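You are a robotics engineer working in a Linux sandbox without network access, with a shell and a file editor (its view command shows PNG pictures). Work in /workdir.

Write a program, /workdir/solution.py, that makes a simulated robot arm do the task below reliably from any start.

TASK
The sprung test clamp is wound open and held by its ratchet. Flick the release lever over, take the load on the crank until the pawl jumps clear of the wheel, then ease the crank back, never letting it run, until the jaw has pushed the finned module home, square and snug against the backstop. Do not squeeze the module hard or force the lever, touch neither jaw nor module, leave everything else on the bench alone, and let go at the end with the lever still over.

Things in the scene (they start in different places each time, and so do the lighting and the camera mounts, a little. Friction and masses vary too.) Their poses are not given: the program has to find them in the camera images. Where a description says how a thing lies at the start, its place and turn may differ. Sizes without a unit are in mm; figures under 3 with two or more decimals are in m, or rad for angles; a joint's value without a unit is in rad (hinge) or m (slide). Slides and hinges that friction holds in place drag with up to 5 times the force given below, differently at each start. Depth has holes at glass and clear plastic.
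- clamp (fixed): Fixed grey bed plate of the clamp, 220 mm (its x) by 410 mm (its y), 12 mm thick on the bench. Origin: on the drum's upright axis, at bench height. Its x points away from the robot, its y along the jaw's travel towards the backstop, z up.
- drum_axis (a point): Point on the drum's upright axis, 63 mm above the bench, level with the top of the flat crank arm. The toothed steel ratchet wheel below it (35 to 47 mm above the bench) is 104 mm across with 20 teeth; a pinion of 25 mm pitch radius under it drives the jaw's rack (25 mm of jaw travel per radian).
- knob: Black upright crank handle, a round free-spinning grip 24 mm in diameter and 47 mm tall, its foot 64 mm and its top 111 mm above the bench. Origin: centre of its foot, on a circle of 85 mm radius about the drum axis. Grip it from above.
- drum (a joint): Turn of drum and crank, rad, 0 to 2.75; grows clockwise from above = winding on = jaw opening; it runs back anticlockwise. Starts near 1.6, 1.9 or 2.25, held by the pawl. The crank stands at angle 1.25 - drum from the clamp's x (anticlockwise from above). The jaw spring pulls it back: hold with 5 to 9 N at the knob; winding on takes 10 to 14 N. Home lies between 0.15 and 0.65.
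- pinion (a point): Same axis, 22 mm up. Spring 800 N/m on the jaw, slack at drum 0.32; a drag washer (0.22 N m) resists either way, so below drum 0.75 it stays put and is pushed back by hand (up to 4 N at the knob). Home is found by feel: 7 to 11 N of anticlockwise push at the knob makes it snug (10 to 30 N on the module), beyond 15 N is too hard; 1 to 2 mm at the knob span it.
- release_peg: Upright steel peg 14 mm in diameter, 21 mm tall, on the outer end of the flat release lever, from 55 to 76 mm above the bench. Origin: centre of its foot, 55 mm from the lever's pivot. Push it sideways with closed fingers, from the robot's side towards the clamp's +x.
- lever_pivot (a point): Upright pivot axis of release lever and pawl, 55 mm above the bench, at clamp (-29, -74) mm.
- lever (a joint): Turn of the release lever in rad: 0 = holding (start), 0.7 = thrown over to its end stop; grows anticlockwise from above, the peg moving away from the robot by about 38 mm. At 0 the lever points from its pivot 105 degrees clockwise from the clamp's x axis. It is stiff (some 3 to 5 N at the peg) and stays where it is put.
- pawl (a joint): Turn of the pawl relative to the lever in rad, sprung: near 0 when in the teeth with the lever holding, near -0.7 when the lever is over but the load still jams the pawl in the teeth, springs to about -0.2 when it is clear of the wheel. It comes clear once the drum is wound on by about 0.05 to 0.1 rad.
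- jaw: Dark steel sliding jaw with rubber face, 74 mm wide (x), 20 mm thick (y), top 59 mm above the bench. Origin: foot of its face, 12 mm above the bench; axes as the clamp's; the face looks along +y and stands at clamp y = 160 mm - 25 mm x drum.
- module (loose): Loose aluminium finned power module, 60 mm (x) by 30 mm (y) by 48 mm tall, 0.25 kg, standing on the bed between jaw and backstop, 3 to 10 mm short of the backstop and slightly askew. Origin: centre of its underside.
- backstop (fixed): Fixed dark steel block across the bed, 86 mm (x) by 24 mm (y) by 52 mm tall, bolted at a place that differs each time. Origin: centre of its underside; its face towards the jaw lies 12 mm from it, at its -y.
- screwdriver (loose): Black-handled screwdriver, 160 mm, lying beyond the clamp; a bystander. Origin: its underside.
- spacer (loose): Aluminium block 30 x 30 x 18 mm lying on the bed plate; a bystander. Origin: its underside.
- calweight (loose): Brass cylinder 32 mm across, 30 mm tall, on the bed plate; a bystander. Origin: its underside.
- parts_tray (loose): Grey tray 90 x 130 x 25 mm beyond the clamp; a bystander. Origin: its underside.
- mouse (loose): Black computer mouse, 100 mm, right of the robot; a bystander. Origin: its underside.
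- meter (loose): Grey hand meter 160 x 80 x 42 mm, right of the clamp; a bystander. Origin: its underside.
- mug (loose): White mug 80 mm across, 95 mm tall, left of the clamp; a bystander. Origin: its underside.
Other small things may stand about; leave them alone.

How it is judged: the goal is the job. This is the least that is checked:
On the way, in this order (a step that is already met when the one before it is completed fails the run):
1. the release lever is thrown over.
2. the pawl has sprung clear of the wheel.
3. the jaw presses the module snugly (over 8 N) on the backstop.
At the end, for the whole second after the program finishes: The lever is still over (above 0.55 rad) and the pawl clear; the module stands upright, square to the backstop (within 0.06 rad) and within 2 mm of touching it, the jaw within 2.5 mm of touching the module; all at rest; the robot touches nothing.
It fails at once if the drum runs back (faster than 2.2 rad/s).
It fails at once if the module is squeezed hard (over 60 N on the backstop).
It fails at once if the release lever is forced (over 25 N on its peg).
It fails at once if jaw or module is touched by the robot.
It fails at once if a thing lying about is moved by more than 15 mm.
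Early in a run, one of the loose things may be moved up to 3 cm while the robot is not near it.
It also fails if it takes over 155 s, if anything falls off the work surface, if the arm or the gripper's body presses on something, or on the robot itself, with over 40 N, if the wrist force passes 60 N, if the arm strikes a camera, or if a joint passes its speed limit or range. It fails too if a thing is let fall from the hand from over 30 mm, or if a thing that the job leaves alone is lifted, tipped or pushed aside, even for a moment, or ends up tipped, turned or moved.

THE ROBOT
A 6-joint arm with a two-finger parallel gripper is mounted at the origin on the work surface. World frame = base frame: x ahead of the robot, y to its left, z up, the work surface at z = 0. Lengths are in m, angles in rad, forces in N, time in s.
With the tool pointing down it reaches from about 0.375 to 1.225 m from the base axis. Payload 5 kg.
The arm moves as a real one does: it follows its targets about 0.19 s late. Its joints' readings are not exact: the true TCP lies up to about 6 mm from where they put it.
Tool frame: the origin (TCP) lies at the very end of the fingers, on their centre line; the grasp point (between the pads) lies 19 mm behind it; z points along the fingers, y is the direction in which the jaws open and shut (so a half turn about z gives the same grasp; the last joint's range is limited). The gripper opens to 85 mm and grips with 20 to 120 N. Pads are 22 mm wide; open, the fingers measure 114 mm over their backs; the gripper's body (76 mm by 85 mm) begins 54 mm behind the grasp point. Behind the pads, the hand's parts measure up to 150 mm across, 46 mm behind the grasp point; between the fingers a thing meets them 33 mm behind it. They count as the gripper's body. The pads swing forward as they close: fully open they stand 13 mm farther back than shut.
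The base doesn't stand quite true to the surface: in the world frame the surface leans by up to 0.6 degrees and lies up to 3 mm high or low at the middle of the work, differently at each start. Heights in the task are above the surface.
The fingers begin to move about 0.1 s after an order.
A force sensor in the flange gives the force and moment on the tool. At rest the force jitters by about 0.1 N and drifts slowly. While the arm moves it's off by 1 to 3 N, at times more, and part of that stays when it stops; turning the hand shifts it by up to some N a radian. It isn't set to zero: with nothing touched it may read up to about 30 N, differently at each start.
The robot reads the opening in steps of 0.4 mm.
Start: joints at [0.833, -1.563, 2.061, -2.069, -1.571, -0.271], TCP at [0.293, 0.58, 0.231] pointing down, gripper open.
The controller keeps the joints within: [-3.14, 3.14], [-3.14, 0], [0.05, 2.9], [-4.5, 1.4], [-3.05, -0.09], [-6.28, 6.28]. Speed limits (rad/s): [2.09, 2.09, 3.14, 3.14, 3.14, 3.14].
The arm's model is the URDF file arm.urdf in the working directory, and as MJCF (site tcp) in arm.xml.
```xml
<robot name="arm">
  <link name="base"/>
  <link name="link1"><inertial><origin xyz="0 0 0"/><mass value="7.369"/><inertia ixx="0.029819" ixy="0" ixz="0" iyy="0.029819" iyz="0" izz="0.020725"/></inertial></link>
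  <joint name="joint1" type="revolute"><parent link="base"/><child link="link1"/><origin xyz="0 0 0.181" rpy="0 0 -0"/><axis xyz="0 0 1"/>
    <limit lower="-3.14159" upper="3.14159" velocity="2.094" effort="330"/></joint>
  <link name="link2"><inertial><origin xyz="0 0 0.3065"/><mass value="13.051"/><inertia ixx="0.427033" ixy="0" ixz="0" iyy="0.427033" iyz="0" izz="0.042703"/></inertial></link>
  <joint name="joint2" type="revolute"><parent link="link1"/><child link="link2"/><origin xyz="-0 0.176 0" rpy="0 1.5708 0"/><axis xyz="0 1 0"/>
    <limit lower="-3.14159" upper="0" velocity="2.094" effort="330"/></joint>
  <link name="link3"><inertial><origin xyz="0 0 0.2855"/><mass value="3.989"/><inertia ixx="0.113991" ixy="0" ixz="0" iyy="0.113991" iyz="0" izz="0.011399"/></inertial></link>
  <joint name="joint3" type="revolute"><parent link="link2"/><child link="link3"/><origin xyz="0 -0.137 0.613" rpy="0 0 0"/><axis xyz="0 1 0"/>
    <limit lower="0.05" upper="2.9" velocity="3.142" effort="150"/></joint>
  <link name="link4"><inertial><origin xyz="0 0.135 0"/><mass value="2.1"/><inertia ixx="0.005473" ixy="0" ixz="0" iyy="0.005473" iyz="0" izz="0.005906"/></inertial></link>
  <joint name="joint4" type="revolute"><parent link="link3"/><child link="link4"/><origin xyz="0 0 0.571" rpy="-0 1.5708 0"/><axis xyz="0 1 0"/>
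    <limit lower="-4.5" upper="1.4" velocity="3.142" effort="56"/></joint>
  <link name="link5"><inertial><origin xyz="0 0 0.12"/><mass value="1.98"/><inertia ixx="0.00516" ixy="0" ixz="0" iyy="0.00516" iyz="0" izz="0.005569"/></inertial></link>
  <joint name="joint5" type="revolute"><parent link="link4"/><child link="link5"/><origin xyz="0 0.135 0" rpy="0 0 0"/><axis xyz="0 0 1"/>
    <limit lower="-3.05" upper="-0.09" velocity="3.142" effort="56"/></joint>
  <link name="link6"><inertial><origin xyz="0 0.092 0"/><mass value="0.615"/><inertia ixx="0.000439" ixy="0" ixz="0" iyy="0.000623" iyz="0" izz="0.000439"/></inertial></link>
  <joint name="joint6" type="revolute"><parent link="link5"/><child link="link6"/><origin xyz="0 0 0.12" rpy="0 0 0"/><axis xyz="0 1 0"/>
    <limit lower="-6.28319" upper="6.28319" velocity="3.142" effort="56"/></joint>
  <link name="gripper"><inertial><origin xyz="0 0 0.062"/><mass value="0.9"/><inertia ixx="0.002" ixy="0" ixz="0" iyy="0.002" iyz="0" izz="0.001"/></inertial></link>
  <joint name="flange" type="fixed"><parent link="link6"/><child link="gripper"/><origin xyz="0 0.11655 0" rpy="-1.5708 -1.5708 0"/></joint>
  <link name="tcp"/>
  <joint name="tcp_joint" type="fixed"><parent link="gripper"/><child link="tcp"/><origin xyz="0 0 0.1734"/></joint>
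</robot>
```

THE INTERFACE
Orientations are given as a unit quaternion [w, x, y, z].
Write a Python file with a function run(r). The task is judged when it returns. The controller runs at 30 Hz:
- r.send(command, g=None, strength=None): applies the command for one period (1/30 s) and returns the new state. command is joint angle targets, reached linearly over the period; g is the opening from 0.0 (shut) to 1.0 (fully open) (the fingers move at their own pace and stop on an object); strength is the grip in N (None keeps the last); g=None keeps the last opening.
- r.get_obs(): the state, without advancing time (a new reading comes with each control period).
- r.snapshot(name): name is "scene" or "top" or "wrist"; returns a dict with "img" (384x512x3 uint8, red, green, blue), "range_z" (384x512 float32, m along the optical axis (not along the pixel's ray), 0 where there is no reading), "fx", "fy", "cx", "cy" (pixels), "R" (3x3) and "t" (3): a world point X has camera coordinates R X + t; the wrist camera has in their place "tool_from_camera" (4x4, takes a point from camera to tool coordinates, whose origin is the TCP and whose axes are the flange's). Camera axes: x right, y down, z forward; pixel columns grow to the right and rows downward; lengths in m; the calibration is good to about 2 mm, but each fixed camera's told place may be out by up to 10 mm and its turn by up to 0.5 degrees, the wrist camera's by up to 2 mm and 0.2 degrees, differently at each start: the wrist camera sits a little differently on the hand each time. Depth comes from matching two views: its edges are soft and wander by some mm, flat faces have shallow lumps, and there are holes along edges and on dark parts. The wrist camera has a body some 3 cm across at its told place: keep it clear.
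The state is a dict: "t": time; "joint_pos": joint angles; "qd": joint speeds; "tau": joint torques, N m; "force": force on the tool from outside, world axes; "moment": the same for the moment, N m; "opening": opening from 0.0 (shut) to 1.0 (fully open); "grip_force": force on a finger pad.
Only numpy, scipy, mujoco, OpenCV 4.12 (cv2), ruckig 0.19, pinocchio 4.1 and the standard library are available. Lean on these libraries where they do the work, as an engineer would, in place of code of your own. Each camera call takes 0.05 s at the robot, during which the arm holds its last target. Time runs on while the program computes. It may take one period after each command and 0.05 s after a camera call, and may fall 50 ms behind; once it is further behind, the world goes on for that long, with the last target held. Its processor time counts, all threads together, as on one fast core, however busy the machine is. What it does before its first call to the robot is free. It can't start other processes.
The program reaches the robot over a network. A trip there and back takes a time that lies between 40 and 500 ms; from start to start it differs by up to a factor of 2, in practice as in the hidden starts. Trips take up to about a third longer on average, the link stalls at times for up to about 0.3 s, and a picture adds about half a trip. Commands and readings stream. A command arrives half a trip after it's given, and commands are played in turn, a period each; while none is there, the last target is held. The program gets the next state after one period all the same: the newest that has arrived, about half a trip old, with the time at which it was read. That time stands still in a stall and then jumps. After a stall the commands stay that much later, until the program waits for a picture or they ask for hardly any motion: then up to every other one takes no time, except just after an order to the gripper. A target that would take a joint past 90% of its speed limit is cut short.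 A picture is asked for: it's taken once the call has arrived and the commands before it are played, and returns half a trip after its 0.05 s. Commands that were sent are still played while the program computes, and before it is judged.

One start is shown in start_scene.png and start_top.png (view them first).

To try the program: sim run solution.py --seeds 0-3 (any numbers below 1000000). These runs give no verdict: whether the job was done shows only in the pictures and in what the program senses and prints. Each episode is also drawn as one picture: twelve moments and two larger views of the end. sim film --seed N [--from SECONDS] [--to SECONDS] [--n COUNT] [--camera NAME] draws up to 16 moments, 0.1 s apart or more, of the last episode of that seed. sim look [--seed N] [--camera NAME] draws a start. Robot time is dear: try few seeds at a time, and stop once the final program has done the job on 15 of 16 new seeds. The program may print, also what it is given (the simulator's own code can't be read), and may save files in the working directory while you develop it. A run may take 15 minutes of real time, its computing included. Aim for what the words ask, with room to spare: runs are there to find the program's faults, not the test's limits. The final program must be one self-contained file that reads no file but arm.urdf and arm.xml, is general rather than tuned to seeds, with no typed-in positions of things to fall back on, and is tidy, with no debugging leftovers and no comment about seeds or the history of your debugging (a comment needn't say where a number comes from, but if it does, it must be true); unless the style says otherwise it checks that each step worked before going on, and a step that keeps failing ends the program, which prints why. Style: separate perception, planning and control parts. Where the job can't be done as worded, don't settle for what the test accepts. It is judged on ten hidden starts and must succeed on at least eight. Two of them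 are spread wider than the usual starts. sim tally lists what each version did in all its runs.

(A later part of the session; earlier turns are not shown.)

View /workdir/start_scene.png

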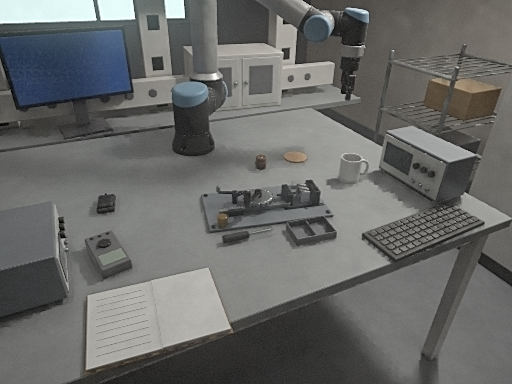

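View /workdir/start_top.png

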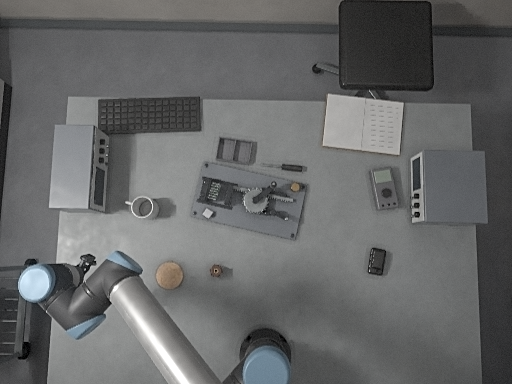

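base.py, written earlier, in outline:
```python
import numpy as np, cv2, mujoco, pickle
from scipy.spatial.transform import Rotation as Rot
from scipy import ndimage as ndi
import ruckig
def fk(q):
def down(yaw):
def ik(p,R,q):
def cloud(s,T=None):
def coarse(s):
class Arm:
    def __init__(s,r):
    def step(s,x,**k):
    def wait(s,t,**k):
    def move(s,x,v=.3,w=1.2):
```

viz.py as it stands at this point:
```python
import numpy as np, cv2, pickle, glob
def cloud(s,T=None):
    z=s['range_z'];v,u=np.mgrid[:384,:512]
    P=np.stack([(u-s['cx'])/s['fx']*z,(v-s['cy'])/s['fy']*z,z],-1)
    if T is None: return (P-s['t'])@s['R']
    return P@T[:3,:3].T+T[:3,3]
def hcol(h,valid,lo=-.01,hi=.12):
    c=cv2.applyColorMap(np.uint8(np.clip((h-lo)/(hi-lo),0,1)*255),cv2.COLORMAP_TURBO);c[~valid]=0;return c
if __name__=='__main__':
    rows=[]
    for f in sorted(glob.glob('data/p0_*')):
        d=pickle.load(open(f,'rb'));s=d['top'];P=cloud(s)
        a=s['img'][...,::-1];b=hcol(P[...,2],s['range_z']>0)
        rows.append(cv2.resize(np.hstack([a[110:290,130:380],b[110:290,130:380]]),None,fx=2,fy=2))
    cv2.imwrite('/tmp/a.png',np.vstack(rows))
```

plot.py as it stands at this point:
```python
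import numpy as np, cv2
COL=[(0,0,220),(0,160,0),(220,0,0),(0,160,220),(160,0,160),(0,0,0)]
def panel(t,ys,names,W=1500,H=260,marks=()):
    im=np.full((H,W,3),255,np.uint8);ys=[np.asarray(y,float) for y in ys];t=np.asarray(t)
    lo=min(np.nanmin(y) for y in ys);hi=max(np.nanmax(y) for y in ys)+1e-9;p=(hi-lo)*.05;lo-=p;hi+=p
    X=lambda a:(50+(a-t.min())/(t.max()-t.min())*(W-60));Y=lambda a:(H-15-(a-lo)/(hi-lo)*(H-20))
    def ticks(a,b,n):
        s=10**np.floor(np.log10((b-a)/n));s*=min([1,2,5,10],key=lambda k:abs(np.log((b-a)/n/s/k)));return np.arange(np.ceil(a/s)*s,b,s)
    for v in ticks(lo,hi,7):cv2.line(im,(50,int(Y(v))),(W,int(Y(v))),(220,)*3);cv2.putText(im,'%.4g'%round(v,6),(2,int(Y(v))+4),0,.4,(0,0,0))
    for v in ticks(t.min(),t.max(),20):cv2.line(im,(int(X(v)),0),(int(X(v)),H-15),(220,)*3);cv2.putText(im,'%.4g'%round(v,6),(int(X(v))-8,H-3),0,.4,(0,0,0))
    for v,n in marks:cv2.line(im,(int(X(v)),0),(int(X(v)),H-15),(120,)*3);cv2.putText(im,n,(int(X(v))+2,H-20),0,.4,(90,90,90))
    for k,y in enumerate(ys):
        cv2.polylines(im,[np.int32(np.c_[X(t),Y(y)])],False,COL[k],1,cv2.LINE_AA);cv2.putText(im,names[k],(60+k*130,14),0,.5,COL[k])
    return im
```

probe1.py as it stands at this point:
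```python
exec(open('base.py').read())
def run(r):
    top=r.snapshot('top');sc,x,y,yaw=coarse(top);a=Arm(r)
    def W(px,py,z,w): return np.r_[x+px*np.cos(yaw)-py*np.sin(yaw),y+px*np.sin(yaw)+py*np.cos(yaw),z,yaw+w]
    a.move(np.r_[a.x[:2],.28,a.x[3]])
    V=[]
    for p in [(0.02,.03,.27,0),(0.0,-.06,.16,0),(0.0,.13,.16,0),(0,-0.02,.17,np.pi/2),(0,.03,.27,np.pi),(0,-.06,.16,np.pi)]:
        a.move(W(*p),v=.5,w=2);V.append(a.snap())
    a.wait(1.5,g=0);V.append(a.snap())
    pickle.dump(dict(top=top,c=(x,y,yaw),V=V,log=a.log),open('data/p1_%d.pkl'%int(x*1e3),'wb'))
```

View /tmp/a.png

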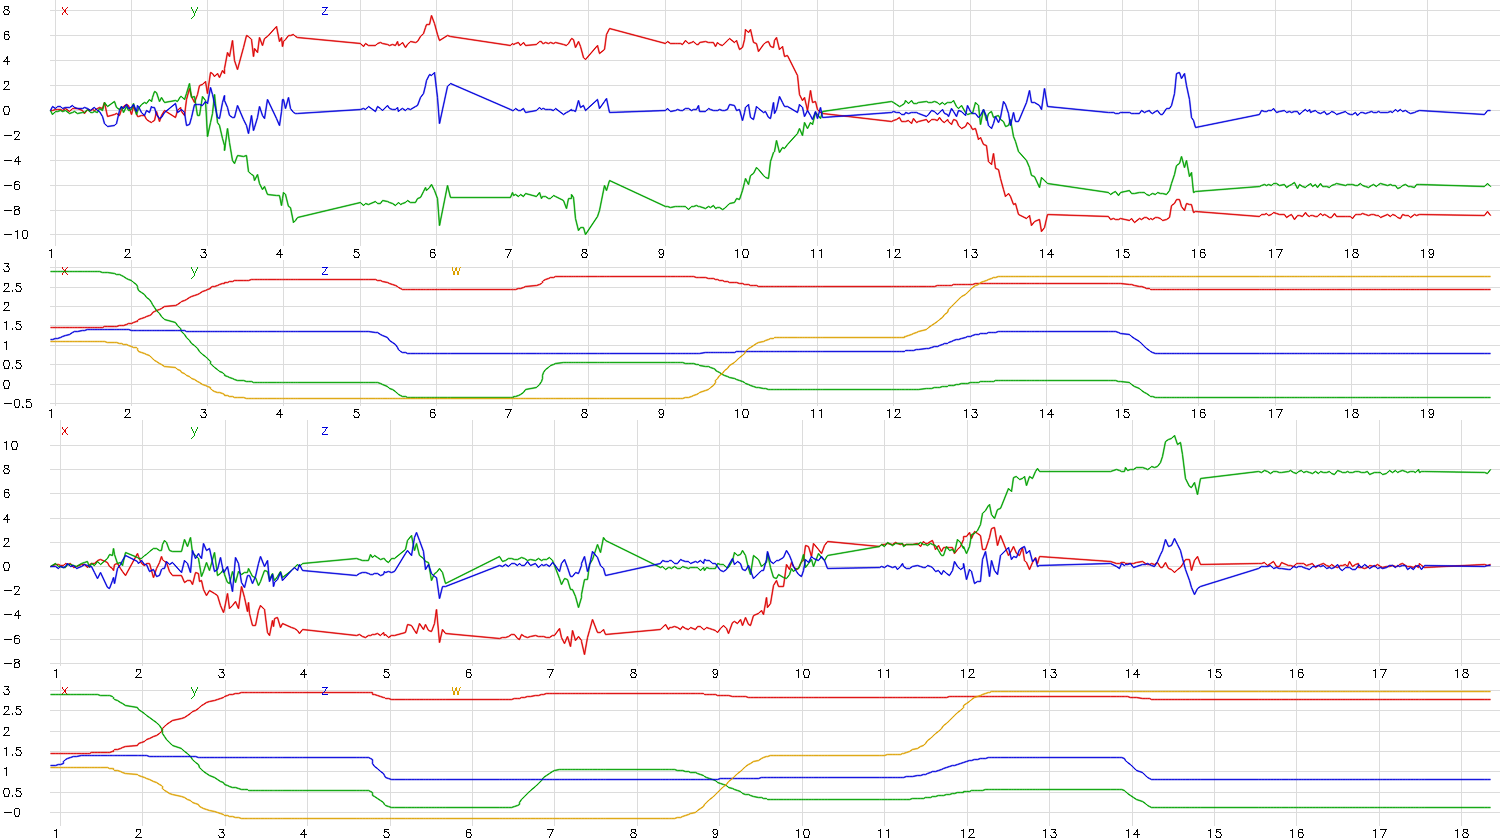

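```bash
cd /workdir; python3 - <<'E'
from base import *
for n in (508,568):
    L=pickle.load(open('data/p1_%d.pkl'%n,'rb'))['log']
    t=np.array([l[2]['t'] for l in L]);idx=[5]+list(np.where(np.diff(t)>.5)[0]+3);idx=[i for i in idx if i<len(L)]
    A=np.vstack([np.hstack([fk(L[i][2]['joint_pos'])[:2,:2],np.eye(2)]) for i in idx]);b=np.concatenate([L[i][2]['force'][:2] for i in idx])
    c=np.linalg.lstsq(A,b,rcond=None)[0];print(np.round(c,2),np.round(b-A@c,1))
    Q=np.array([l[2]['joint_pos'] for l in L]);print(np.round(Q[-1],2),np.std(Q[-30:],0))
E
cat > solution.py <<'E'
"""Release a sprung ratchet clamp and ease its jaw home against the module.

Perception finds the clamp in depth pictures, planning turns lever and drum angles into hand
poses, and control streams those poses to the arm while it watches the wrist force.
Units are metres, radians, newtons and seconds.
"""
from collections import deque
from dataclasses import dataclass

import cv2
import mujoco
import numpy as np
import ruckig
from scipy import ndimage
from scipy.spatial.transform import Rotation

cv2.setNumThreads(1)

# Dimensions of the clamp, in its own frame (origin on the drum axis, at bench height).
PLATE_TOP = 0.012
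WHEEL_RADIUS, WHEEL_TOP = 0.052, 0.047
CRANK_RADIUS, CRANK_ZERO, CRANK_TOP = 0.085, 1.25, 0.063
KNOB_DIAMETER, KNOB_TOP = 0.024, 0.111
LEVER_PIVOT = np.array([-0.029, -0.074])
LEVER_LENGTH, LEVER_ZERO, LEVER_TOP, LEVER_THROW = 0.055, np.radians(-105), 0.055, 0.7
PEG_RADIUS, PEG_TOP = 0.007, 0.076
JAW_ZERO, JAW_PER_RADIAN, JAW_THICKNESS, JAW_TOP = 0.160, 0.025, 0.020, 0.059
MODULE_DEPTH, MODULE_TOP = 0.030, 0.060
BACKSTOP_DEPTH, BACKSTOP_TOP = 0.024, 0.064

# The robot.
PERIOD = 1 / 30
FULL_OPENING = 0.085
PAD_HALF_WIDTH = 0.011


class StepFailed(Exception):
    """A step of the job did not work; the message says why."""


def unit(angle):
    return np.array([np.cos(angle), np.sin(angle)])


def bearing(vector):
    return np.arctan2(vector[1], vector[0])


def rigid(rotation, position):
    pose = np.eye(4)
    pose[:3, :3], pose[:3, 3] = rotation, position
    return pose


def level_frame(x, y, z, yaw):
    return rigid(Rotation.from_euler("z", yaw).as_matrix(), [x, y, z])


def transform(pose, points):
    return points @ pose[:3, :3].T + pose[:3, 3]


def peg_position(lever):
    return LEVER_PIVOT + LEVER_LENGTH * unit(LEVER_ZERO + lever)


def knob_position(drum):
    return CRANK_RADIUS * unit(CRANK_ZERO - drum)


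# ------------------------------------------------------------------------------ perception

def camera_points(picture):
    """The valid depth readings as points in camera coordinates."""
    rows, cols = np.nonzero(picture["range_z"] > 0)
    z = picture["range_z"][rows, cols].astype(float)
    return np.column_stack([(cols - picture["cx"]) / picture["fx"] * z,
                            (rows - picture["cy"]) / picture["fy"] * z, z])


def fit_plane(points, tolerances):
    """Coefficients of z = a x + b y + c for the dominant, nearly level surface."""
    design = np.column_stack([points[:, :2], np.ones(len(points))])
    plane = np.array([0, 0, np.median(points[:, 2])])
    for tolerance in tolerances:
        near = np.abs(points[:, 2] - design @ plane) < tolerance
        plane = np.linalg.lstsq(design[near], points[near, 2], rcond=None)[0]
    return plane


def height_over(plane, points):
    return points[:, 2] - points[:, :2] @ plane[:2] - plane[2]


def clamp_relief(x, y):
    """Rough height of the clamp at (x, y), with the parts that move smeared over their range."""
    relief = np.zeros_like(x)
    relief[(np.abs(x) < 0.11) & (y > -0.175) & (y < 0.235)] = PLATE_TOP
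    relief[np.hypot(x, y) < WHEEL_RADIUS] = WHEEL_TOP
    relief[(np.abs(x) < 0.037) & (y > 0.085) & (y < 0.12)] = 0.035
    relief[(np.abs(x) < 0.04) & (y > 0.15) & (y < 0.22)] = 0.045
    relief[(np.abs(x + 0.035) < 0.008) & (y > -0.13) & (y < -0.05)] = 0.05
    return relief


def locate_clamp(picture):
    """Rough clamp frame, by matching its relief to the overhead camera's height map."""
    cell, corner, shape, reach = 0.005, np.array([0.1, -0.8]), (240, 320), 54
    points = (camera_points(picture) - picture["t"]) @ picture["R"]
    index = np.floor((points[:, :2] - corner) / cell).astype(int)
    keep = np.all((index >= 0) & (index < shape), axis=1) & (np.abs(points[:, 2]) < 0.16)
    points, index = points[keep], tuple(index[keep].T)
    bench = fit_plane(points[::5], (0.02, 0.012, 0.008, 0.008))
    total, count = np.zeros(shape, np.float32), np.zeros(shape, np.float32)
    np.add.at(total, index, np.clip(height_over(bench, points), 0, BACKSTOP_TOP))
    np.add.at(count, index, 1)
    heights = cv2.GaussianBlur(total, (0, 0), 0.8) / (cv2.GaussianBlur(count, (0, 0), 0.8) + 1e-3)

    def correlate(image, kernel):
        return cv2.filter2D(image, -1, kernel.astype(np.float32), borderType=cv2.BORDER_CONSTANT)

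    u, v = np.mgrid[-reach:reach + 1, -reach:reach + 1] * cell
    matches = []
    for yaw in np.radians(np.arange(-80, 81, 4)):
        x, y = u * np.cos(yaw) + v * np.sin(yaw), v * np.cos(yaw) - u * np.sin(yaw)
        window = (np.abs(x) < 0.13) & (y > -0.19) & (y < 0.25)
        relief = clamp_relief(x, y)
        relief = window * (relief - relief[window].mean())
        spread = correlate(heights ** 2, window) - correlate(heights, window) ** 2 / window.sum()
        score = correlate(heights, relief) / np.sqrt(np.maximum(spread, 0.1) * np.sum(relief ** 2))
        best = np.unravel_index(score.argmax(), shape)
        matches.append((score[best], *(corner + (np.array(best) + 0.5) * cell), yaw))
    score, x, y, yaw = max(matches)
    if score < 0.5:
        raise StepFailed(f"no clamp in the overhead picture (best match {score:.2f})")
    return level_frame(x, y, 0, yaw)


class WristView:
    """One wrist picture as a height map over the bed plate, in a given clamp frame."""

    CELL = 0.001
    CORNER = np.array([-0.14, -0.20])
    SHAPE = (280, 460)

    def __init__(self, picture, tool_pose, frame):
        seen = camera_points(picture)
        points = transform(np.linalg.inv(frame) @ tool_pose @ picture["tool_from_camera"], seen)
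        x, y, z = points.T
        plate = points[(np.abs(x) < 0.09) & (y > -0.14) & (y < 0.2) & (z < 0.04)]
        if len(plate) < 3000:
            raise StepFailed("the bed plate is not in the wrist picture")
        self.plane = fit_plane(plate[::4], (0.005, 0.003, 0.0015, 0.0015)) - [0, 0, PLATE_TOP]
        points[:, 2] = height_over(self.plane, points)
        index = np.floor((points[:, :2] - self.CORNER) / self.CELL).astype(int)
        keep = np.all((index >= 0) & (index < self.SHAPE), axis=1) & (points[:, 2] < KNOB_TOP + 0.01)
        self.points, self.index = points[keep], tuple(index[keep].T)

    def blob(self, name, low, high, area, accept):
        """Points of the largest patch between two heights whose size and centre are plausible."""
        inside = (self.points[:, 2] > low) & (self.points[:, 2] < high)
        mask = np.zeros(self.SHAPE, np.uint8)
        mask[self.index[0][inside], self.index[1][inside]] = 1
        mask = cv2.morphologyEx(mask, cv2.MORPH_CLOSE, np.ones((2, 2), np.uint8), anchor=(0, 0))
        raise NotImplementedError
E
```

```text
[ 6.73 -1.9   1.61 -1.15] [ 0.2 -0.2 -0.1 -0.  -0.1  0.5 -0.1 -0.4  0.1  0.3 -0.2 -0.5  0.1  0.2
  0.   0. ]
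[-0.5  -1.78  2.4  -2.19 -1.57 -3.27] [1.60745023e-06 1.06241109e-06 1.55999900e-06 1.40397965e-06
 1.52703015e-06 1.43401624e-06]
[-2.19  4.3  -2.02 -1.6 ] [-0.2 -0.3 -0.3  0.3 -0.4  0.3  0.7 -0.4  0.5  0.4 -0.1 -0.1  0.  -0.1
 -0.1 -0. ]
[-0.28 -1.65  2.29 -2.21 -1.57 -3.26] [1.31273726e-06 1.73357042e-06 1.38644024e-06 1.39266306e-06
 1.34872360e-06 1.59656255e-06]
```

```bash
cd /workdir; cat > v3.py <<'E'
from viz import *
from plot import *
R=[]
for n in (508,568):
    d=pickle.load(open('data/p1_%d.pkl'%n,'rb'));x,y,yaw=d['c']
    for k,s in enumerate(d['V'][:6]):
        P=cloud(s,s['T']);ok=(s['range_z']>0.16);P=P[ok]
        Q=P.copy();Q[:,:2]=(P[:,:2]-[x,y])@np.array([[np.cos(yaw),-np.sin(yaw)],[np.sin(yaw),np.cos(yaw)]])
        m=(abs(Q[:,0])<.09)&(Q[:,1]>-.14)&(Q[:,1]<.22)&(Q[:,2]<.03);A=np.c_[Q[:,:2],np.ones(len(Q))]
        m&=abs(Q[:,2]-np.median(Q[m,2]))<.004
        for _ in range(3):
            c=np.linalg.lstsq(A[m],Q[m,2],rcond=None)[0];h=Q[:,2]-A@c;m&=abs(h)<.0015
        h+=.012
        def cen(px,py,r,lo,hi,rr):
            mm=(np.hypot(Q[:,0]-px,Q[:,1]-py)<r)&(h>lo)&(h<hi)
            if mm.sum()<20: return np.zeros(2)
            c=np.median(Q[mm,:2],0);mm&=np.linalg.norm(Q[:,:2]-c,axis=1)<rr
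            return Q[mm,:2].mean(0)*1e3
        hub=cen(0,0,.035,.0655,.07,.016);kn=cen(0,0,.11,.112,.117,.01);kn2=cen(0,0,.11,.107,.117,.016);pg=cen(-.043,-.127,.03,.074,.08,.01)
        f=lambda v:'%.1f@%.3f'%(np.linalg.norm(v),np.arctan2(v[1],v[0]))
        print(n,k,np.round(hub,1),np.round(kn,1),np.round(pg,1),f(kn-hub),f(kn2-hub),f(pg-hub))
        if k in(0,2,4):
            u=hub/1e3-pg/1e3;a=np.arctan2(u[1],u[0])-np.arctan2(127.1,43.2) if k!=2 else a
            C=(Q[:,:2]-hub/1e3)@np.array([[np.cos(a),-np.sin(a)],[np.sin(a),np.cos(a)]])
            mm=(abs(C[:,0])<.008)&(C[:,1]>.07)&(C[:,1]<.26)&(h<.08);o=np.argsort(C[mm,1])
            R.append(panel(C[mm,1][o]*1e3,[h[mm][o]*1e3],['%d %d'%(n,k)],H=220))
cv2.imwrite('/tmp/a.png',np.vstack(R))
E
python3 v3.py
```

View /tmp/a.png

```text
508 0 [-1.3 -6.8] [ 45.5 -75.9] [ -42.  -133.4] 83.4@-0.975 83.0@-0.953 133.0@-1.882
508 1 [-1.5 -8.1] [ 46.2 -77.6] [ -41.6 -134.1] 84.3@-0.969 84.6@-0.954 132.2@-1.879
508 2 [-2.1 -5.2] [0. 0.] [0. 0.] 5.7@1.187 5.7@1.187 5.7@1.187
508 3 [-2.4 -8. ] [ 45.5 -77.4] [ -43.3 -133.9] 84.4@-0.967 81.8@-0.960 132.4@-1.885
508 4 [-2.5 -9.6] [ 46.  -78.4] [ -44.4 -135.5] 84.2@-0.957 81.7@-0.970 132.7@-1.893
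508 5 [-2.6 -9.5] [ 46.3 -79. ] [ -43.4 -135.3] 84.9@-0.958 82.6@-0.981 132.3@-1.884
568 0 [ 13.7 -18.2] [ 91.9 -49.1] [ -32.  -142.3] 84.2@-0.376 82.5@-0.356 132.3@-1.923
568 1 [ 14.2 -18.6] [ 92.5 -49.6] [ -30.3 -143.8] 84.2@-0.376 82.7@-0.380 132.8@-1.912
568 2 [ 12.3 -12.4] [0. 0.] [0. 0.] 17.5@2.355 17.5@2.355 17.5@2.355
568 3 [ 10.9 -19.9] [ 89.8 -51.6] [ -35.5 -144.7] 85.0@-0.381 82.4@-0.370 133.1@-1.927
568 4 [ 12.5 -22.3] [ 91.4 -53.3] [ -32.4 -147.6] 84.7@-0.375 82.0@-0.383 133.1@-1.915
568 5 [ 12.3 -22.6] [ 91.2 -54.4] [ -32.6 -149. ] 85.1@-0.383 82.3@-0.393 134.1@-1.912
```

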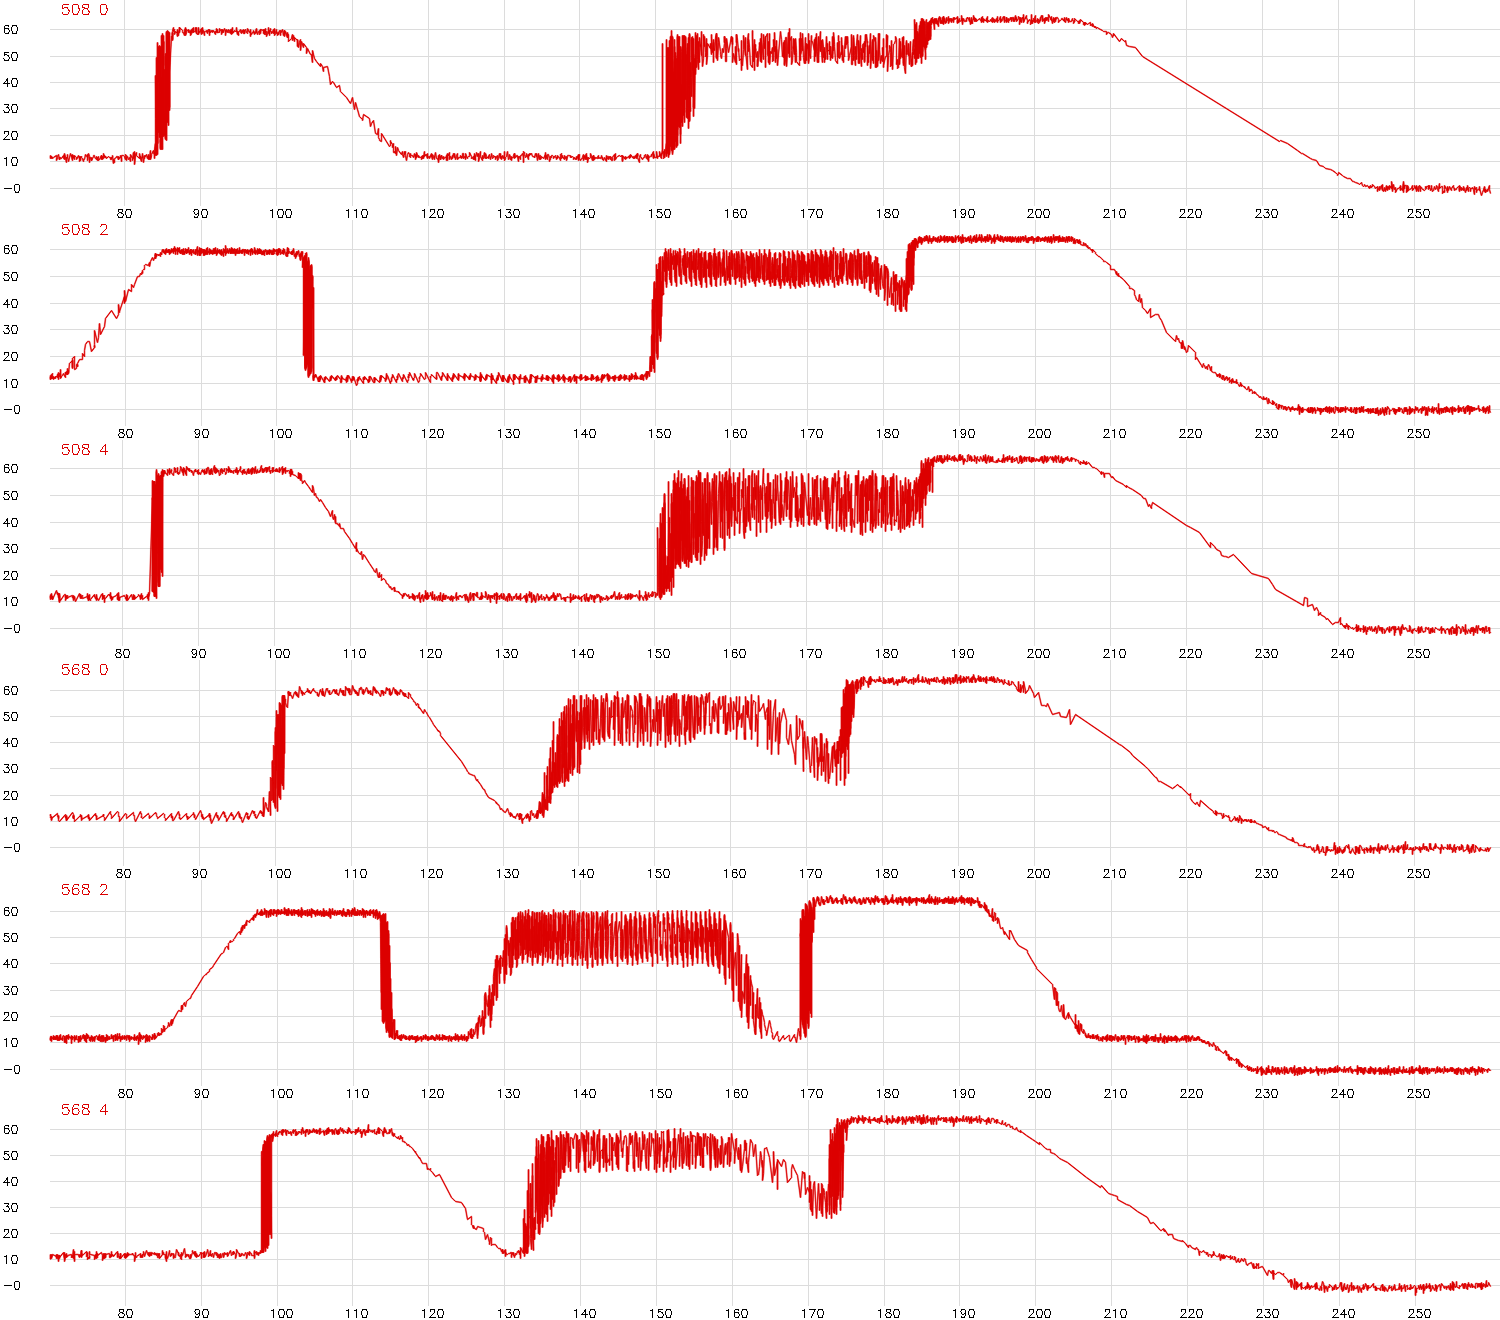

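```bash
cd /workdir; python3 - <<'E'
s=open('solution.py').read()
s=s[:s.index('class WristView:')]
s=s.replace("from scipy import ndimage\n","").replace("from dataclasses import dataclass\n","from dataclasses import dataclass\n")
s+='''class WristView:
    """One wrist picture as points in a given clamp frame, their z the height over the bench."""

    def __init__(self, picture, tool_pose, frame):
        camera = np.linalg.inv(frame) @ tool_pose @ picture["tool_from_camera"]
        points = transform(camera, camera_points(picture))
        x, y, z = points.T
        plate = points[(np.abs(x) < 0.09) & (y > -0.14) & (y < 0.2) & (z < 0.04)]
        if len(plate) < 3000:
            raise StepFailed("the bed plate is not in the wrist picture")
        self.bench = fit_plane(plate[::4], (0.005, 0.003, 0.0015, 0.0015)) - [0, 0, PLATE_TOP]
        points[:, 2] = height_over(self.bench, points)
        self.points = points[points[:, 2] > WHEEL_TOP]

    def round_top(self, name, near, search, heights, radius):
        """Centre of a round top that lies between two heights, within `search` of `near`."""
        z = self.points[:, 2]
        band = self.points[(z > heights[0]) & (z < heights[1]), :2]
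        found = band[np.linalg.norm(band - near, axis=1) < search]
        if len(found) >= 15:
            neighbours = KDTree(found).query_ball_point(found, radius, return_length=True)
            centre = found[neighbours.argmax()]
            for _ in range(4):
                found = band[np.linalg.norm(band - centre, axis=1) < radius + 0.002]
                centre = found.mean(axis=0)
            if len(found) >= 15:
                return centre
        raise StepFailed(f"the {name} is not in the wrist picture")

    def hub(self):
        return self.round_top("crank's hub", (0, 0), 0.05, (CRANK_TOP + 0.002, CRANK_TOP + 0.008), 0.013)

    def knob(self):
        return self.round_top("knob", (0.06, -0.04), 0.08, (KNOB_TOP, KNOB_TOP + 0.007), 0.008)

    def peg(self):
        return self.round_top("release peg", peg_position(LEVER_THROW / 2), 0.055,
                              (PEG_TOP - 0.003, PEG_TOP + 0.004), PEG_RADIUS)

    def near_edge(self, name, start, top):
        """The y at which a block of height `top` begins on the jaw's track, beyond `start`."""
        strip = self.points[np.abs(self.points[:, 0]) < 0.025]
        y, z = strip[np.argsort(strip[:, 1]), 1:].T
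        on_top = np.abs(z - top) < 0.0025
        for edge in np.arange(start, 0.21, 0.00025):
            first, middle, last = np.searchsorted(y, [edge - 0.0005, edge + 0.0005, edge + 0.012])
            if (middle - first > 10 and on_top[first:middle].mean() > 0.5
                    and on_top[first:last].mean() > 0.75 and last - first > 200):
                return edge
        raise StepFailed(f"the {name} is not in the wrist picture")

    def jaw_travel_left(self):
        """How far the jaw is from holding the module square against the backstop."""
        jaw_face = self.near_edge("jaw", 0.07, JAW_TOP) + JAW_THICKNESS
        backstop_face = self.near_edge("backstop", jaw_face + 0.02, BACKSTOP_TOP)
        return backstop_face - jaw_face - MODULE_DEPTH


def refine_frame(frame, views):
    """Correct the clamp frame from views taken while the lever is holding.

    Averaging views taken half a turn of the hand apart cancels the camera's mounting error.
    """
    hub = np.mean([view.hub() for view in views], axis=0)
    peg = np.mean([view.peg() for view in views], axis=0)
    bench = np.mean([view.bench for view in views], axis=0)
    misfit = np.linalg.norm(peg - hub) - np.linalg.norm(peg_position(0))
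    if abs(misfit) > 0.006:
        raise StepFailed(f"hub and peg do not fit the clamp (off by {misfit * 1e3:.0f} mm)")
    yaw = bearing(peg - hub) - bearing(peg_position(0))
    turn = Rotation.from_rotvec([bench[1], -bench[0], 0]) * Rotation.from_euler("z", yaw)
    return frame @ rigid(turn.as_matrix(), [*hub, hub @ bench[:2] + bench[2]])


def drum_angle(views):
    crank = np.mean([view.knob() - view.hub() for view in views], axis=0)
    if abs(np.linalg.norm(crank) - CRANK_RADIUS) > 0.006:
        raise StepFailed("the knob was not found on the crank's circle")
    return CRANK_ZERO - bearing(crank)


def lever_angle(view):
    return bearing(view.peg() - view.hub() - LEVER_PIVOT) - LEVER_ZERO


# -------------------------------------------------------------------------------- planning

class Planner:
    """Hand poses (world x, y, z and yaw, fingers down) for a clamp standing in `frame`."""

    TRAVEL_HEIGHT = KNOB_TOP + 0.035

    def __init__(self, frame):
        self.frame = frame

    def pose(self, xy, height, yaw):
        return np.array([*transform(self.frame, np.array([*xy, height])),
                         bearing(self.frame[:2, 0]) + yaw])

    def overview(self, yaw=0.0):
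        """The camera sees the whole clamp."""
        return self.pose((0, 0.02), 0.27, yaw)

    def close_view(self, yaw=0.0):
        """The camera sees hub, knob and peg."""
        return self.pose((0.005, -0.065), 0.19, yaw)

    def at_peg(self, lever, height=LEVER_TOP + 0.007):
        """The edge of the shut fingers lies against the peg and turns with the lever."""
        push = LEVER_ZERO + lever + np.pi / 2
        return self.pose(peg_position(lever) - (PEG_RADIUS + PAD_HALF_WIDTH) * unit(push), height, push)

    def at_knob(self, drum, height=CRANK_TOP + 0.013, outward=0.0):
        """The pads hold the knob fore and aft, so that they bear the load squarely."""
        crank = CRANK_ZERO - drum
        return self.pose((CRANK_RADIUS + outward) * unit(crank), height, crank)


def timed_path(start, goal, speed, acceleration):
    """Points, one per period, of a jerk-limited straight move from rest to rest."""
    request = ruckig.InputParameter(len(start))
    request.current_position, request.target_position = list(start), list(goal)
    request.max_velocity, request.max_acceleration = list(speed), list(acceleration)
    request.max_jerk = [6 * limit for limit in acceleration]
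    request.synchronization = ruckig.Synchronization.Phase
    trajectory = ruckig.Trajectory(len(start))
    ruckig.Ruckig(len(start)).calculate(request, trajectory)
    times = np.arange(PERIOD, trajectory.duration + PERIOD, PERIOD)
    return [np.array(trajectory.at_time(min(t, trajectory.duration))[0]) for t in times]


def timed_angles(start, goal, speed):
    return [point[0] for point in timed_path([start], [goal], [speed], [1.0])]


class Kinematics:
    def __init__(self):
        self.model = mujoco.MjModel.from_xml_path("arm.xml")
        self.data = mujoco.MjData(self.model)

    def forward(self, joints):
        self.data.qpos[:] = joints
        mujoco.mj_kinematics(self.model, self.data)
        tcp = self.data.site("tcp")
        return rigid(tcp.xmat.reshape(3, 3), tcp.xpos)

    def inverse(self, pose, joints):
        """Joint angles near `joints` for a hand pose."""
        rotation = Rotation.from_euler("xz", [np.pi, pose[3]]).as_matrix()
        jacobian = np.zeros((6, 6))
        for _ in range(20):
            tool = self.forward(joints)
            error = np.concatenate([pose[:3] - tool[:3, 3],
                                    Rotation.from_matrix(rotation @ tool[:3, :3].T).as_rotvec()])
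            if np.linalg.norm(error) < 1e-6:
                return joints
            mujoco.mj_comPos(self.model, self.data)
            mujoco.mj_jacSite(self.model, self.data, jacobian[:3], jacobian[3:], self.data.site("tcp").id)
            joints = joints + np.linalg.solve(jacobian, error)
        raise StepFailed("the arm cannot reach the clamp")


# --------------------------------------------------------------------------------- control

class Arm:
    """Streams hand poses to the robot and keeps its latest readings."""

    def __init__(self, robot, kinematics):
        self.robot, self.kinematics = robot, kinematics
        self.state = robot.get_obs()
        self.joints = np.array(self.state["joint_pos"])
        self.tool = kinematics.forward(self.joints)
        self.target = np.array([*self.tool[:3, 3], bearing(self.tool[:2, 0])])
        self.readings = deque(maxlen=30)
        self.zero = np.zeros(3)

    def send(self, pose, opening=None, strength=None):
        self.target = np.array(pose)
        self.joints = self.kinematics.inverse(self.target, self.joints)
        state = self.robot.send(self.joints, g=opening, strength=strength)
        if state["t"] > self.state["t"]:
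            self.tool = self.kinematics.forward(state["joint_pos"])
            self.readings.append(self.tool[:3, :3].T @ state["force"])
        self.state = state

    def hold(self, seconds, **gripper):
        for _ in range(round(seconds / PERIOD)):
            self.send(self.target, **gripper)

    def move(self, goal, speed=0.35):
        for pose in timed_path(self.target, goal, [speed] * 3 + [1.6], [0.8] * 3 + [3.0]):
            self.send(pose)

    def force(self, count=4):
        """Recent force on the hand, in tool axes, less its zero."""
        return np.mean(list(self.readings)[-count:], axis=0) - self.zero

    def tare(self):
        self.zero = self.zero + self.force(10)

    def look(self, pose):
        """A wrist picture from `pose`, with the tool pose it was taken at."""
        self.move(pose)
        self.hold(0.5)
        return self.robot.snapshot("wrist"), self.kinematics.forward(self.joints)


def mark(name):
    pass


def run(r):
    kinematics = Kinematics()
    frame = locate_clamp(r.snapshot("top"))
    arm = Arm(r, kinematics)
    plan = Planner(frame)
    over = arm.look(plan.overview(np.pi))
    frame = refine_frame(frame, [WristView(*over, frame)])
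    plan = Planner(frame)
    shots = [arm.look(plan.close_view(yaw)) for yaw in (np.pi, 0)]
    frame = refine_frame(frame, [WristView(*shot, frame) for shot in shots])
    plan = Planner(frame)
    drum = drum_angle([WristView(*shot, frame) for shot in shots])
    home = drum - WristView(*over, frame).jaw_travel_left() / JAW_PER_RADIAN
    print("drum", drum, "home", home)
    mark(("frame", frame))
    arm.hold(0.1, opening=0, strength=40)
    arm.move(plan.at_peg(-0.13, plan.TRAVEL_HEIGHT))
    arm.move(plan.at_peg(-0.13), 0.08)
    arm.hold(1.3); arm.tare()
    mark("lever")
    for a in timed_angles(-0.13, 0.55, 0.15):
        arm.send(plan.at_peg(a))
        if np.linalg.norm(arm.force()) > 15: break
    arm.hold(1.2)
    mark("creep")
    top = 0
    for i, a in enumerate(timed_angles(a, 0.78, 0.02)):
        arm.send(plan.at_peg(a))
        f = -arm.force()[0]
        if i < 70: top = max(top, f)
        elif f > top + 2.5: break
    arm.hold(1.2)
    mark("back")
    for a in timed_angles(a, 0.58, 0.2):
        arm.send(plan.at_peg(a))
    arm.move(plan.at_peg(a, plan.TRAVEL_HEIGHT), 0.15)
    arm.hold(0.1, opening=1)
    print("lever", lever_angle(WristView(*arm.look(plan.close_view()), frame)))
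    arm.hold(0.1, opening=0.55)
    arm.move(plan.at_knob(drum, plan.TRAVEL_HEIGHT))
    arm.move(plan.at_knob(drum), 0.06)
    arm.hold(1.3); arm.tare()
    mark("grip")
    arm.hold(2.0, opening=0, strength=25)
    print("opening", arm.state["opening"] * 85, arm.state["grip_force"])
    mark("wind")
    for a in timed_angles(drum, drum + 0.17, 0.12):
        arm.send(plan.at_knob(a))
    arm.hold(1.2)
    mark("ease")
    for a in timed_angles(a, home + 0.2, 0.2):
        arm.send(plan.at_knob(a))
        if np.linalg.norm(arm.force()) > 35: break
    arm.hold(1.2)
    mark("creep")
    for a in timed_angles(a, home - 0.12, 0.012):
        arm.send(plan.at_knob(a))
        if arm.force()[1] > 8: break
    arm.hold(2)
    mark("open")
    arm.hold(1.5, opening=0.55)
    arm.move(plan.at_knob(a, plan.TRAVEL_HEIGHT), 0.1)
    arm.hold(0.1, opening=1)
    view = WristView(*arm.look(plan.overview()), frame)
    print("end", a, lever_angle(view), view.jaw_travel_left(), drum_angle([view]))
'''
s=s.replace("from scipy.spatial.transform","from scipy.spatial import KDTree\nfrom scipy.spatial.transform")
open('solution.py','w').write(s)
E
cat > t1.py <<'E'
from solution import *
import pickle,time,glob
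K=Kinematics()
for f in sorted(glob.glob('data/p0_*')):
    print(np.round(locate_clamp(pickle.load(open(f,'rb'))['top'])[:2],3).ravel())
for n in (508,568):
    d=pickle.load(open('data/p1_%d.pkl'%n,'rb'));t=time.time();fr=locate_clamp(d['top']);print(time.time()-t)
    S=[(s,K.forward(s['qc'])) for s in d['V']]
    for idx in ([4],[0],[0,4],[1,5]):
        t=time.time();f2=refine_frame(fr,[WristView(*S[i],fr) for i in idx]);V=[WristView(*S[i],f2) for i in idx]
        print(idx,np.round(f2[:3,3]*1e3,1),round(bearing(f2[:2,0]),4),np.round(f2[:2,2],4),round(drum_angle(V),3),round(lever_angle(V[0]),3),[V[0].jaw_travel_left()*1e3] if 1 not in idx else '',time.time()-t)
E
python3 t1.py
cat > mkdev.sh <<'E'
cat solution.py - > dev.py <<'X'

import pickle as _pk
_LOG=dict(steps=[],marks=[],pics=[])
def mark(name): _LOG['marks'].append((len(_LOG['steps']),name))
_run=run
class _R:
    def __init__(s,r): s.r=r
    def get_obs(s): return s.r.get_obs()
    def send(s,q,g=None,strength=None):
        o=s.r.send(q,g=g,strength=strength);_LOG['steps'].append((np.array(q),o));s.q=np.array(q);return o
    def snapshot(s,n):
        p=s.r.snapshot(n);_LOG['pics'].append((n,p,getattr(s,'q',None)));return p
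def run(r):
    name='data/run_%05d.pkl'%(int(abs(r.get_obs()['force'][0])*1e4)%100000)
    try: _run(_R(r))
    finally: _pk.dump(_LOG,open(name,'wb'));print(name)
X
E
sh mkdev.sh
```

```text
[ 0.998  0.07   0.     0.608 -0.07   0.998 -0.    -0.052]
[ 0.99  -0.139  0.     0.588  0.139  0.99   0.    -0.047]
[ 0.94   0.342  0.     0.508 -0.342  0.94  -0.    -0.013]
[ 0.99   0.139  0.     0.568 -0.139  0.99  -0.     0.078]
0.6784851551055908
Traceback (most recent call last):
  File "/workdir/t1.py", line 11, in <module>
    print(idx,np.round(f2[:3,3]*1e3,1),round(bearing(f2[:2,0]),4),np.round(f2[:2,2],4),round(drum_angle(V),3),round(lever_angle(V[0]),3),[V[0].jaw_travel_left()*1e3] if 1 not in idx else '',time.time()-t)
                                                                                                                                          ~~~~~~~~~~~~~~~~~~~~^^
  File "/workdir/solution.py", line 192, in jaw_travel_left
    jaw_face = self.near_edge("jaw", 0.07, JAW_TOP) + JAW_THICKNESS
               ~~~~~~~~~~~~~~^^^^^^^^^^^^^^^^^^^^^^
  File "/workdir/solution.py", line 188, in near_edge
    raise StepFailed(f"the {name} is not in the wrist picture")
solution.StepFailed: the jaw is not in the wrist picture
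```

```bash
cd /workdir; cat > t2.py <<'E'
from solution import *
import pickle
K=Kinematics()
d=pickle.load(open('data/p1_508.pkl','rb'));fr=locate_clamp(d['top']);S=[(s,K.forward(s['qc'])) for s in d['V']]
v=WristView(*S[4],fr);print(v.bench,v.hub(),v.peg());f2=refine_frame(fr,[v]);print(f2);v=WristView(*S[4],f2);print(v.bench,v.hub(),v.peg())
p=v.points[abs(v.points[:,0])<.025]
for y in np.arange(.08,.11,.002):
    m=(p[:,1]>y)&(p[:,1]<y+.002);print(round(y,3),m.sum(),np.round(np.percentile(p[m,2],[10,50,90])*1e3,1) if m.any() else '')
E
python3 t2.py
```

```text
[-0.00315161  0.00198743  0.00459446] [-0.0028677  -0.00715198] [-0.04714521 -0.13181801]
[[ 0.93500486  0.35462756  0.0022818   0.50235912]
 [-0.35462066  0.93500562 -0.00294548 -0.01823986]
 [-0.00317804  0.00194487  0.99999306  0.00458928]
 [ 0.          0.          0.          1.        ]]
[ 1.67463697e-04 -1.79202160e-04  7.11514272e-06] [-0.00020959  0.00011019] [-0.04287043 -0.12510923]
0.08 310 [293.3 328.5 333.1]
0.082 2790 [288.1 305.3 322.2]
0.084 1096 [ 56.5 312.3 329.9]
0.086 1001 [ 59.5 314.  330.9]
0.088 742 [ 59.7 321.  332.1]
0.09 570 [ 59.1 320.1 331. ]
0.092 606 [ 59.  304.9 329.2]
0.094 423 [ 58.8 301.6 328. ]
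0.096 288 [ 58.5 287.5 327.9]
0.098 297 [ 58.8 297.  328. ]
0.1 222 [ 58.5  60.3 325.5]
0.102 129 [ 56.4  58.7 321. ]
0.104 78 [ 50.3  55.3 302.7]
0.106 21 [ 47.6 248.4 314.1]
0.108 13 [269.1 286.1 308. ]
```

```bash
cd /workdir; sed -i 's/self.points = points\[points\[:, 2\] > WHEEL_TOP\]/self.points = points[(points[:, 2] > WHEEL_TOP) \& (points[:, 2] < KNOB_TOP + 0.01)]/' solution.py; python3 t1.py && sh mkdev.sh && sim run dev.py --seeds 0
cat > an.py <<'E'
import sys,pickle
from solution import *
from plot import *
K=Kinematics()
def load(f):
    d=pickle.load(open(f,'rb'));S=d['steps']
    T=np.array([K.forward(o['joint_pos']) for q,o in S]);C=np.array([K.forward(q) for q,o in S]);t=np.array([o['t'] for q,o in S])
    F=np.einsum('nji,nj->ni',T[:,:3,:3],np.array([o['force'] for q,o in S]))
    return d,S,t,T,C,F
if __name__=='__main__':
  R=[]
  for f in sys.argv[1:]:
    d,S,t,T,C,F=load(f);fr=[m[1][1] for m in d['marks'] if m[1][0]=='frame'][0];Mk=[m for m in d['marks'] if isinstance(m[1],str)]
    ix=lambda n:[m[0] for m in Mk if m[1]==n][0]
    p=transform(np.linalg.inv(fr),T[:,:3,3]);c=transform(np.linalg.inv(fr),C[:,:3,3])
    a,b=ix('lever'),ix('back')+50;mk=[(t[m[0]-1],m[1]) for m in Mk]
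    lv=lambda p:np.arctan2(*(p[:,:2]-LEVER_PIVOT).T[::-1])-LEVER_ZERO+np.arctan(18/55)
    R+=[panel(t[a:b],list((F[a:b]-F[a-10:a].mean(0)).T),'xyz',marks=mk),panel(t[a:b],[lv(p)[a:b],lv(c)[a:b]],['lever','cmd'],H=170)]
    a,b=ix('grip'),ix('open')+60
    dr=lambda p:CRANK_ZERO-np.arctan2(p[:,1],p[:,0])
    R+=[panel(t[a:b],list((F[a:b]-F[a-10:a].mean(0)).T),'xyz',marks=mk,H=400),panel(t[a:b],[dr(p)[a:b],dr(c)[a:b]],['drum','cmd'],H=170),
        panel(t[a:b],[np.linalg.norm(p[a:b,:2],axis=1)*1e3-85,np.linalg.norm(c[a:b,:2],axis=1)*1e3-85,(p-c)[a:b,2]*1e3],['r','cmd','dz'],H=170),
        panel(t[a:b],[[o['opening']*85 for q,o in S[a:b]],[o['grip_force'] for q,o in S[a:b]]],['open','gf'],H=170)]
  cv2.imwrite('/tmp/a.png',np.vstack(R))
E
```

```text
[ 0.998  0.07   0.     0.608 -0.07   0.998 -0.    -0.052]
[ 0.99  -0.139  0.     0.588  0.139  0.99   0.    -0.047]
[ 0.94   0.342  0.     0.508 -0.342  0.94  -0.    -0.013]
[ 0.99   0.139  0.     0.568 -0.139  0.99  -0.     0.078]
0.7273910045623779
[4] [502.4 -18.2   4.6] -0.3625 [ 0.0023 -0.0029] 2.219 0.001 [np.float64(51.50000000000006)] 0.05667376518249512
[0] [504.3 -15.7   4.3] -0.3488 [ 0.0013 -0.0083] 2.236 0.001 [np.float64(49.75000000000006)] 0.0540318489074707
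[0, 4] [503.3 -17.    4.5] -0.3556 [ 0.0018 -0.0056] 2.227 0.018 [np.float64(49.50000000000006)] 0.10270524024963379
[1, 5] [502.9 -17.5   3.7] -0.3495 [ 0.0022 -0.0059] 2.23 0.014  0.138627290725708
0.7052371501922607
[4] [577.4  57.3   0.7] -0.181 [0.0092 0.0011] 1.601 0.0 [np.float64(26.250000000000036)] 0.05140042304992676
[0] [578.7  61.8   0.7] -0.1819 [ 0.0101 -0.0002] 1.596 0.002 [np.float64(25.500000000000036)] 0.053076744079589844
[0, 4] [578.   59.5   0.7] -0.1815 [0.0096 0.0005] 1.599 -0.0 [np.float64(25.250000000000036)] 0.09323382377624512
[1, 5] [5.782e+02 5.880e+01 4.000e-01] -0.1759 [0.0098 0.0008] 1.611 0.012  0.1291790008544922
seed 0: stopped at 100.29 s: the program stopped with an error, or used up its computing time (100.29 s, 0.46 s of it while the program computed)
  peaks (forces smoothed over 0.04 s; joint_speed as a share of its limit): {'wrist_N': 34.69, 'joint_speed': 0.58}
  printed:
    Traceback (most recent call last):
      File "/workdir/dev.py", line 429, in run
        try: _run(_R(r))
             ~~~~^^^^^^^
      File "/workdir/dev.py", line 414, in run
        print("end", a, lever_angle(view), view.jaw_travel_left(), drum_angle([view]))
                                                                   ~~~~~~~~~~^^^^^^^^
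      File "/workdir/dev.py", line 214, in drum_angle
        crank = np.mean([view.knob() - view.hub() for view in views], axis=0)
                         ~~~~~~~~~^^
      File "/workdir/dev.py", line 172, in knob
        return self.round_top("knob", (0.06, -0.04), 0.08, (KNOB_TOP, KNOB_TOP + 0.007), 0.008)
               ~~~~~~~~~~~~~~^^^^^^^^^^^^^^^^^^^^^^^^^^^^^^^^^^^^^^^^^^^^^^^^^^^^^^^^^^^^^^^^^^
      File "/workdir/dev.py", line 166, in round_top
        raise StepFailed(f"the {name} is not in the wrist picture")
    program.StepFailed: the knob is not in the wrist picture
    drum 2.2306143162820167 home 0.19061431628201442
    lever 0.7245942898125455
    opening 22.96692037470726 30.863943805452436
    data/run_31456.pkl
seed 0 drawn, picture: /workdir/pics/film_7_0.png
1 run
```

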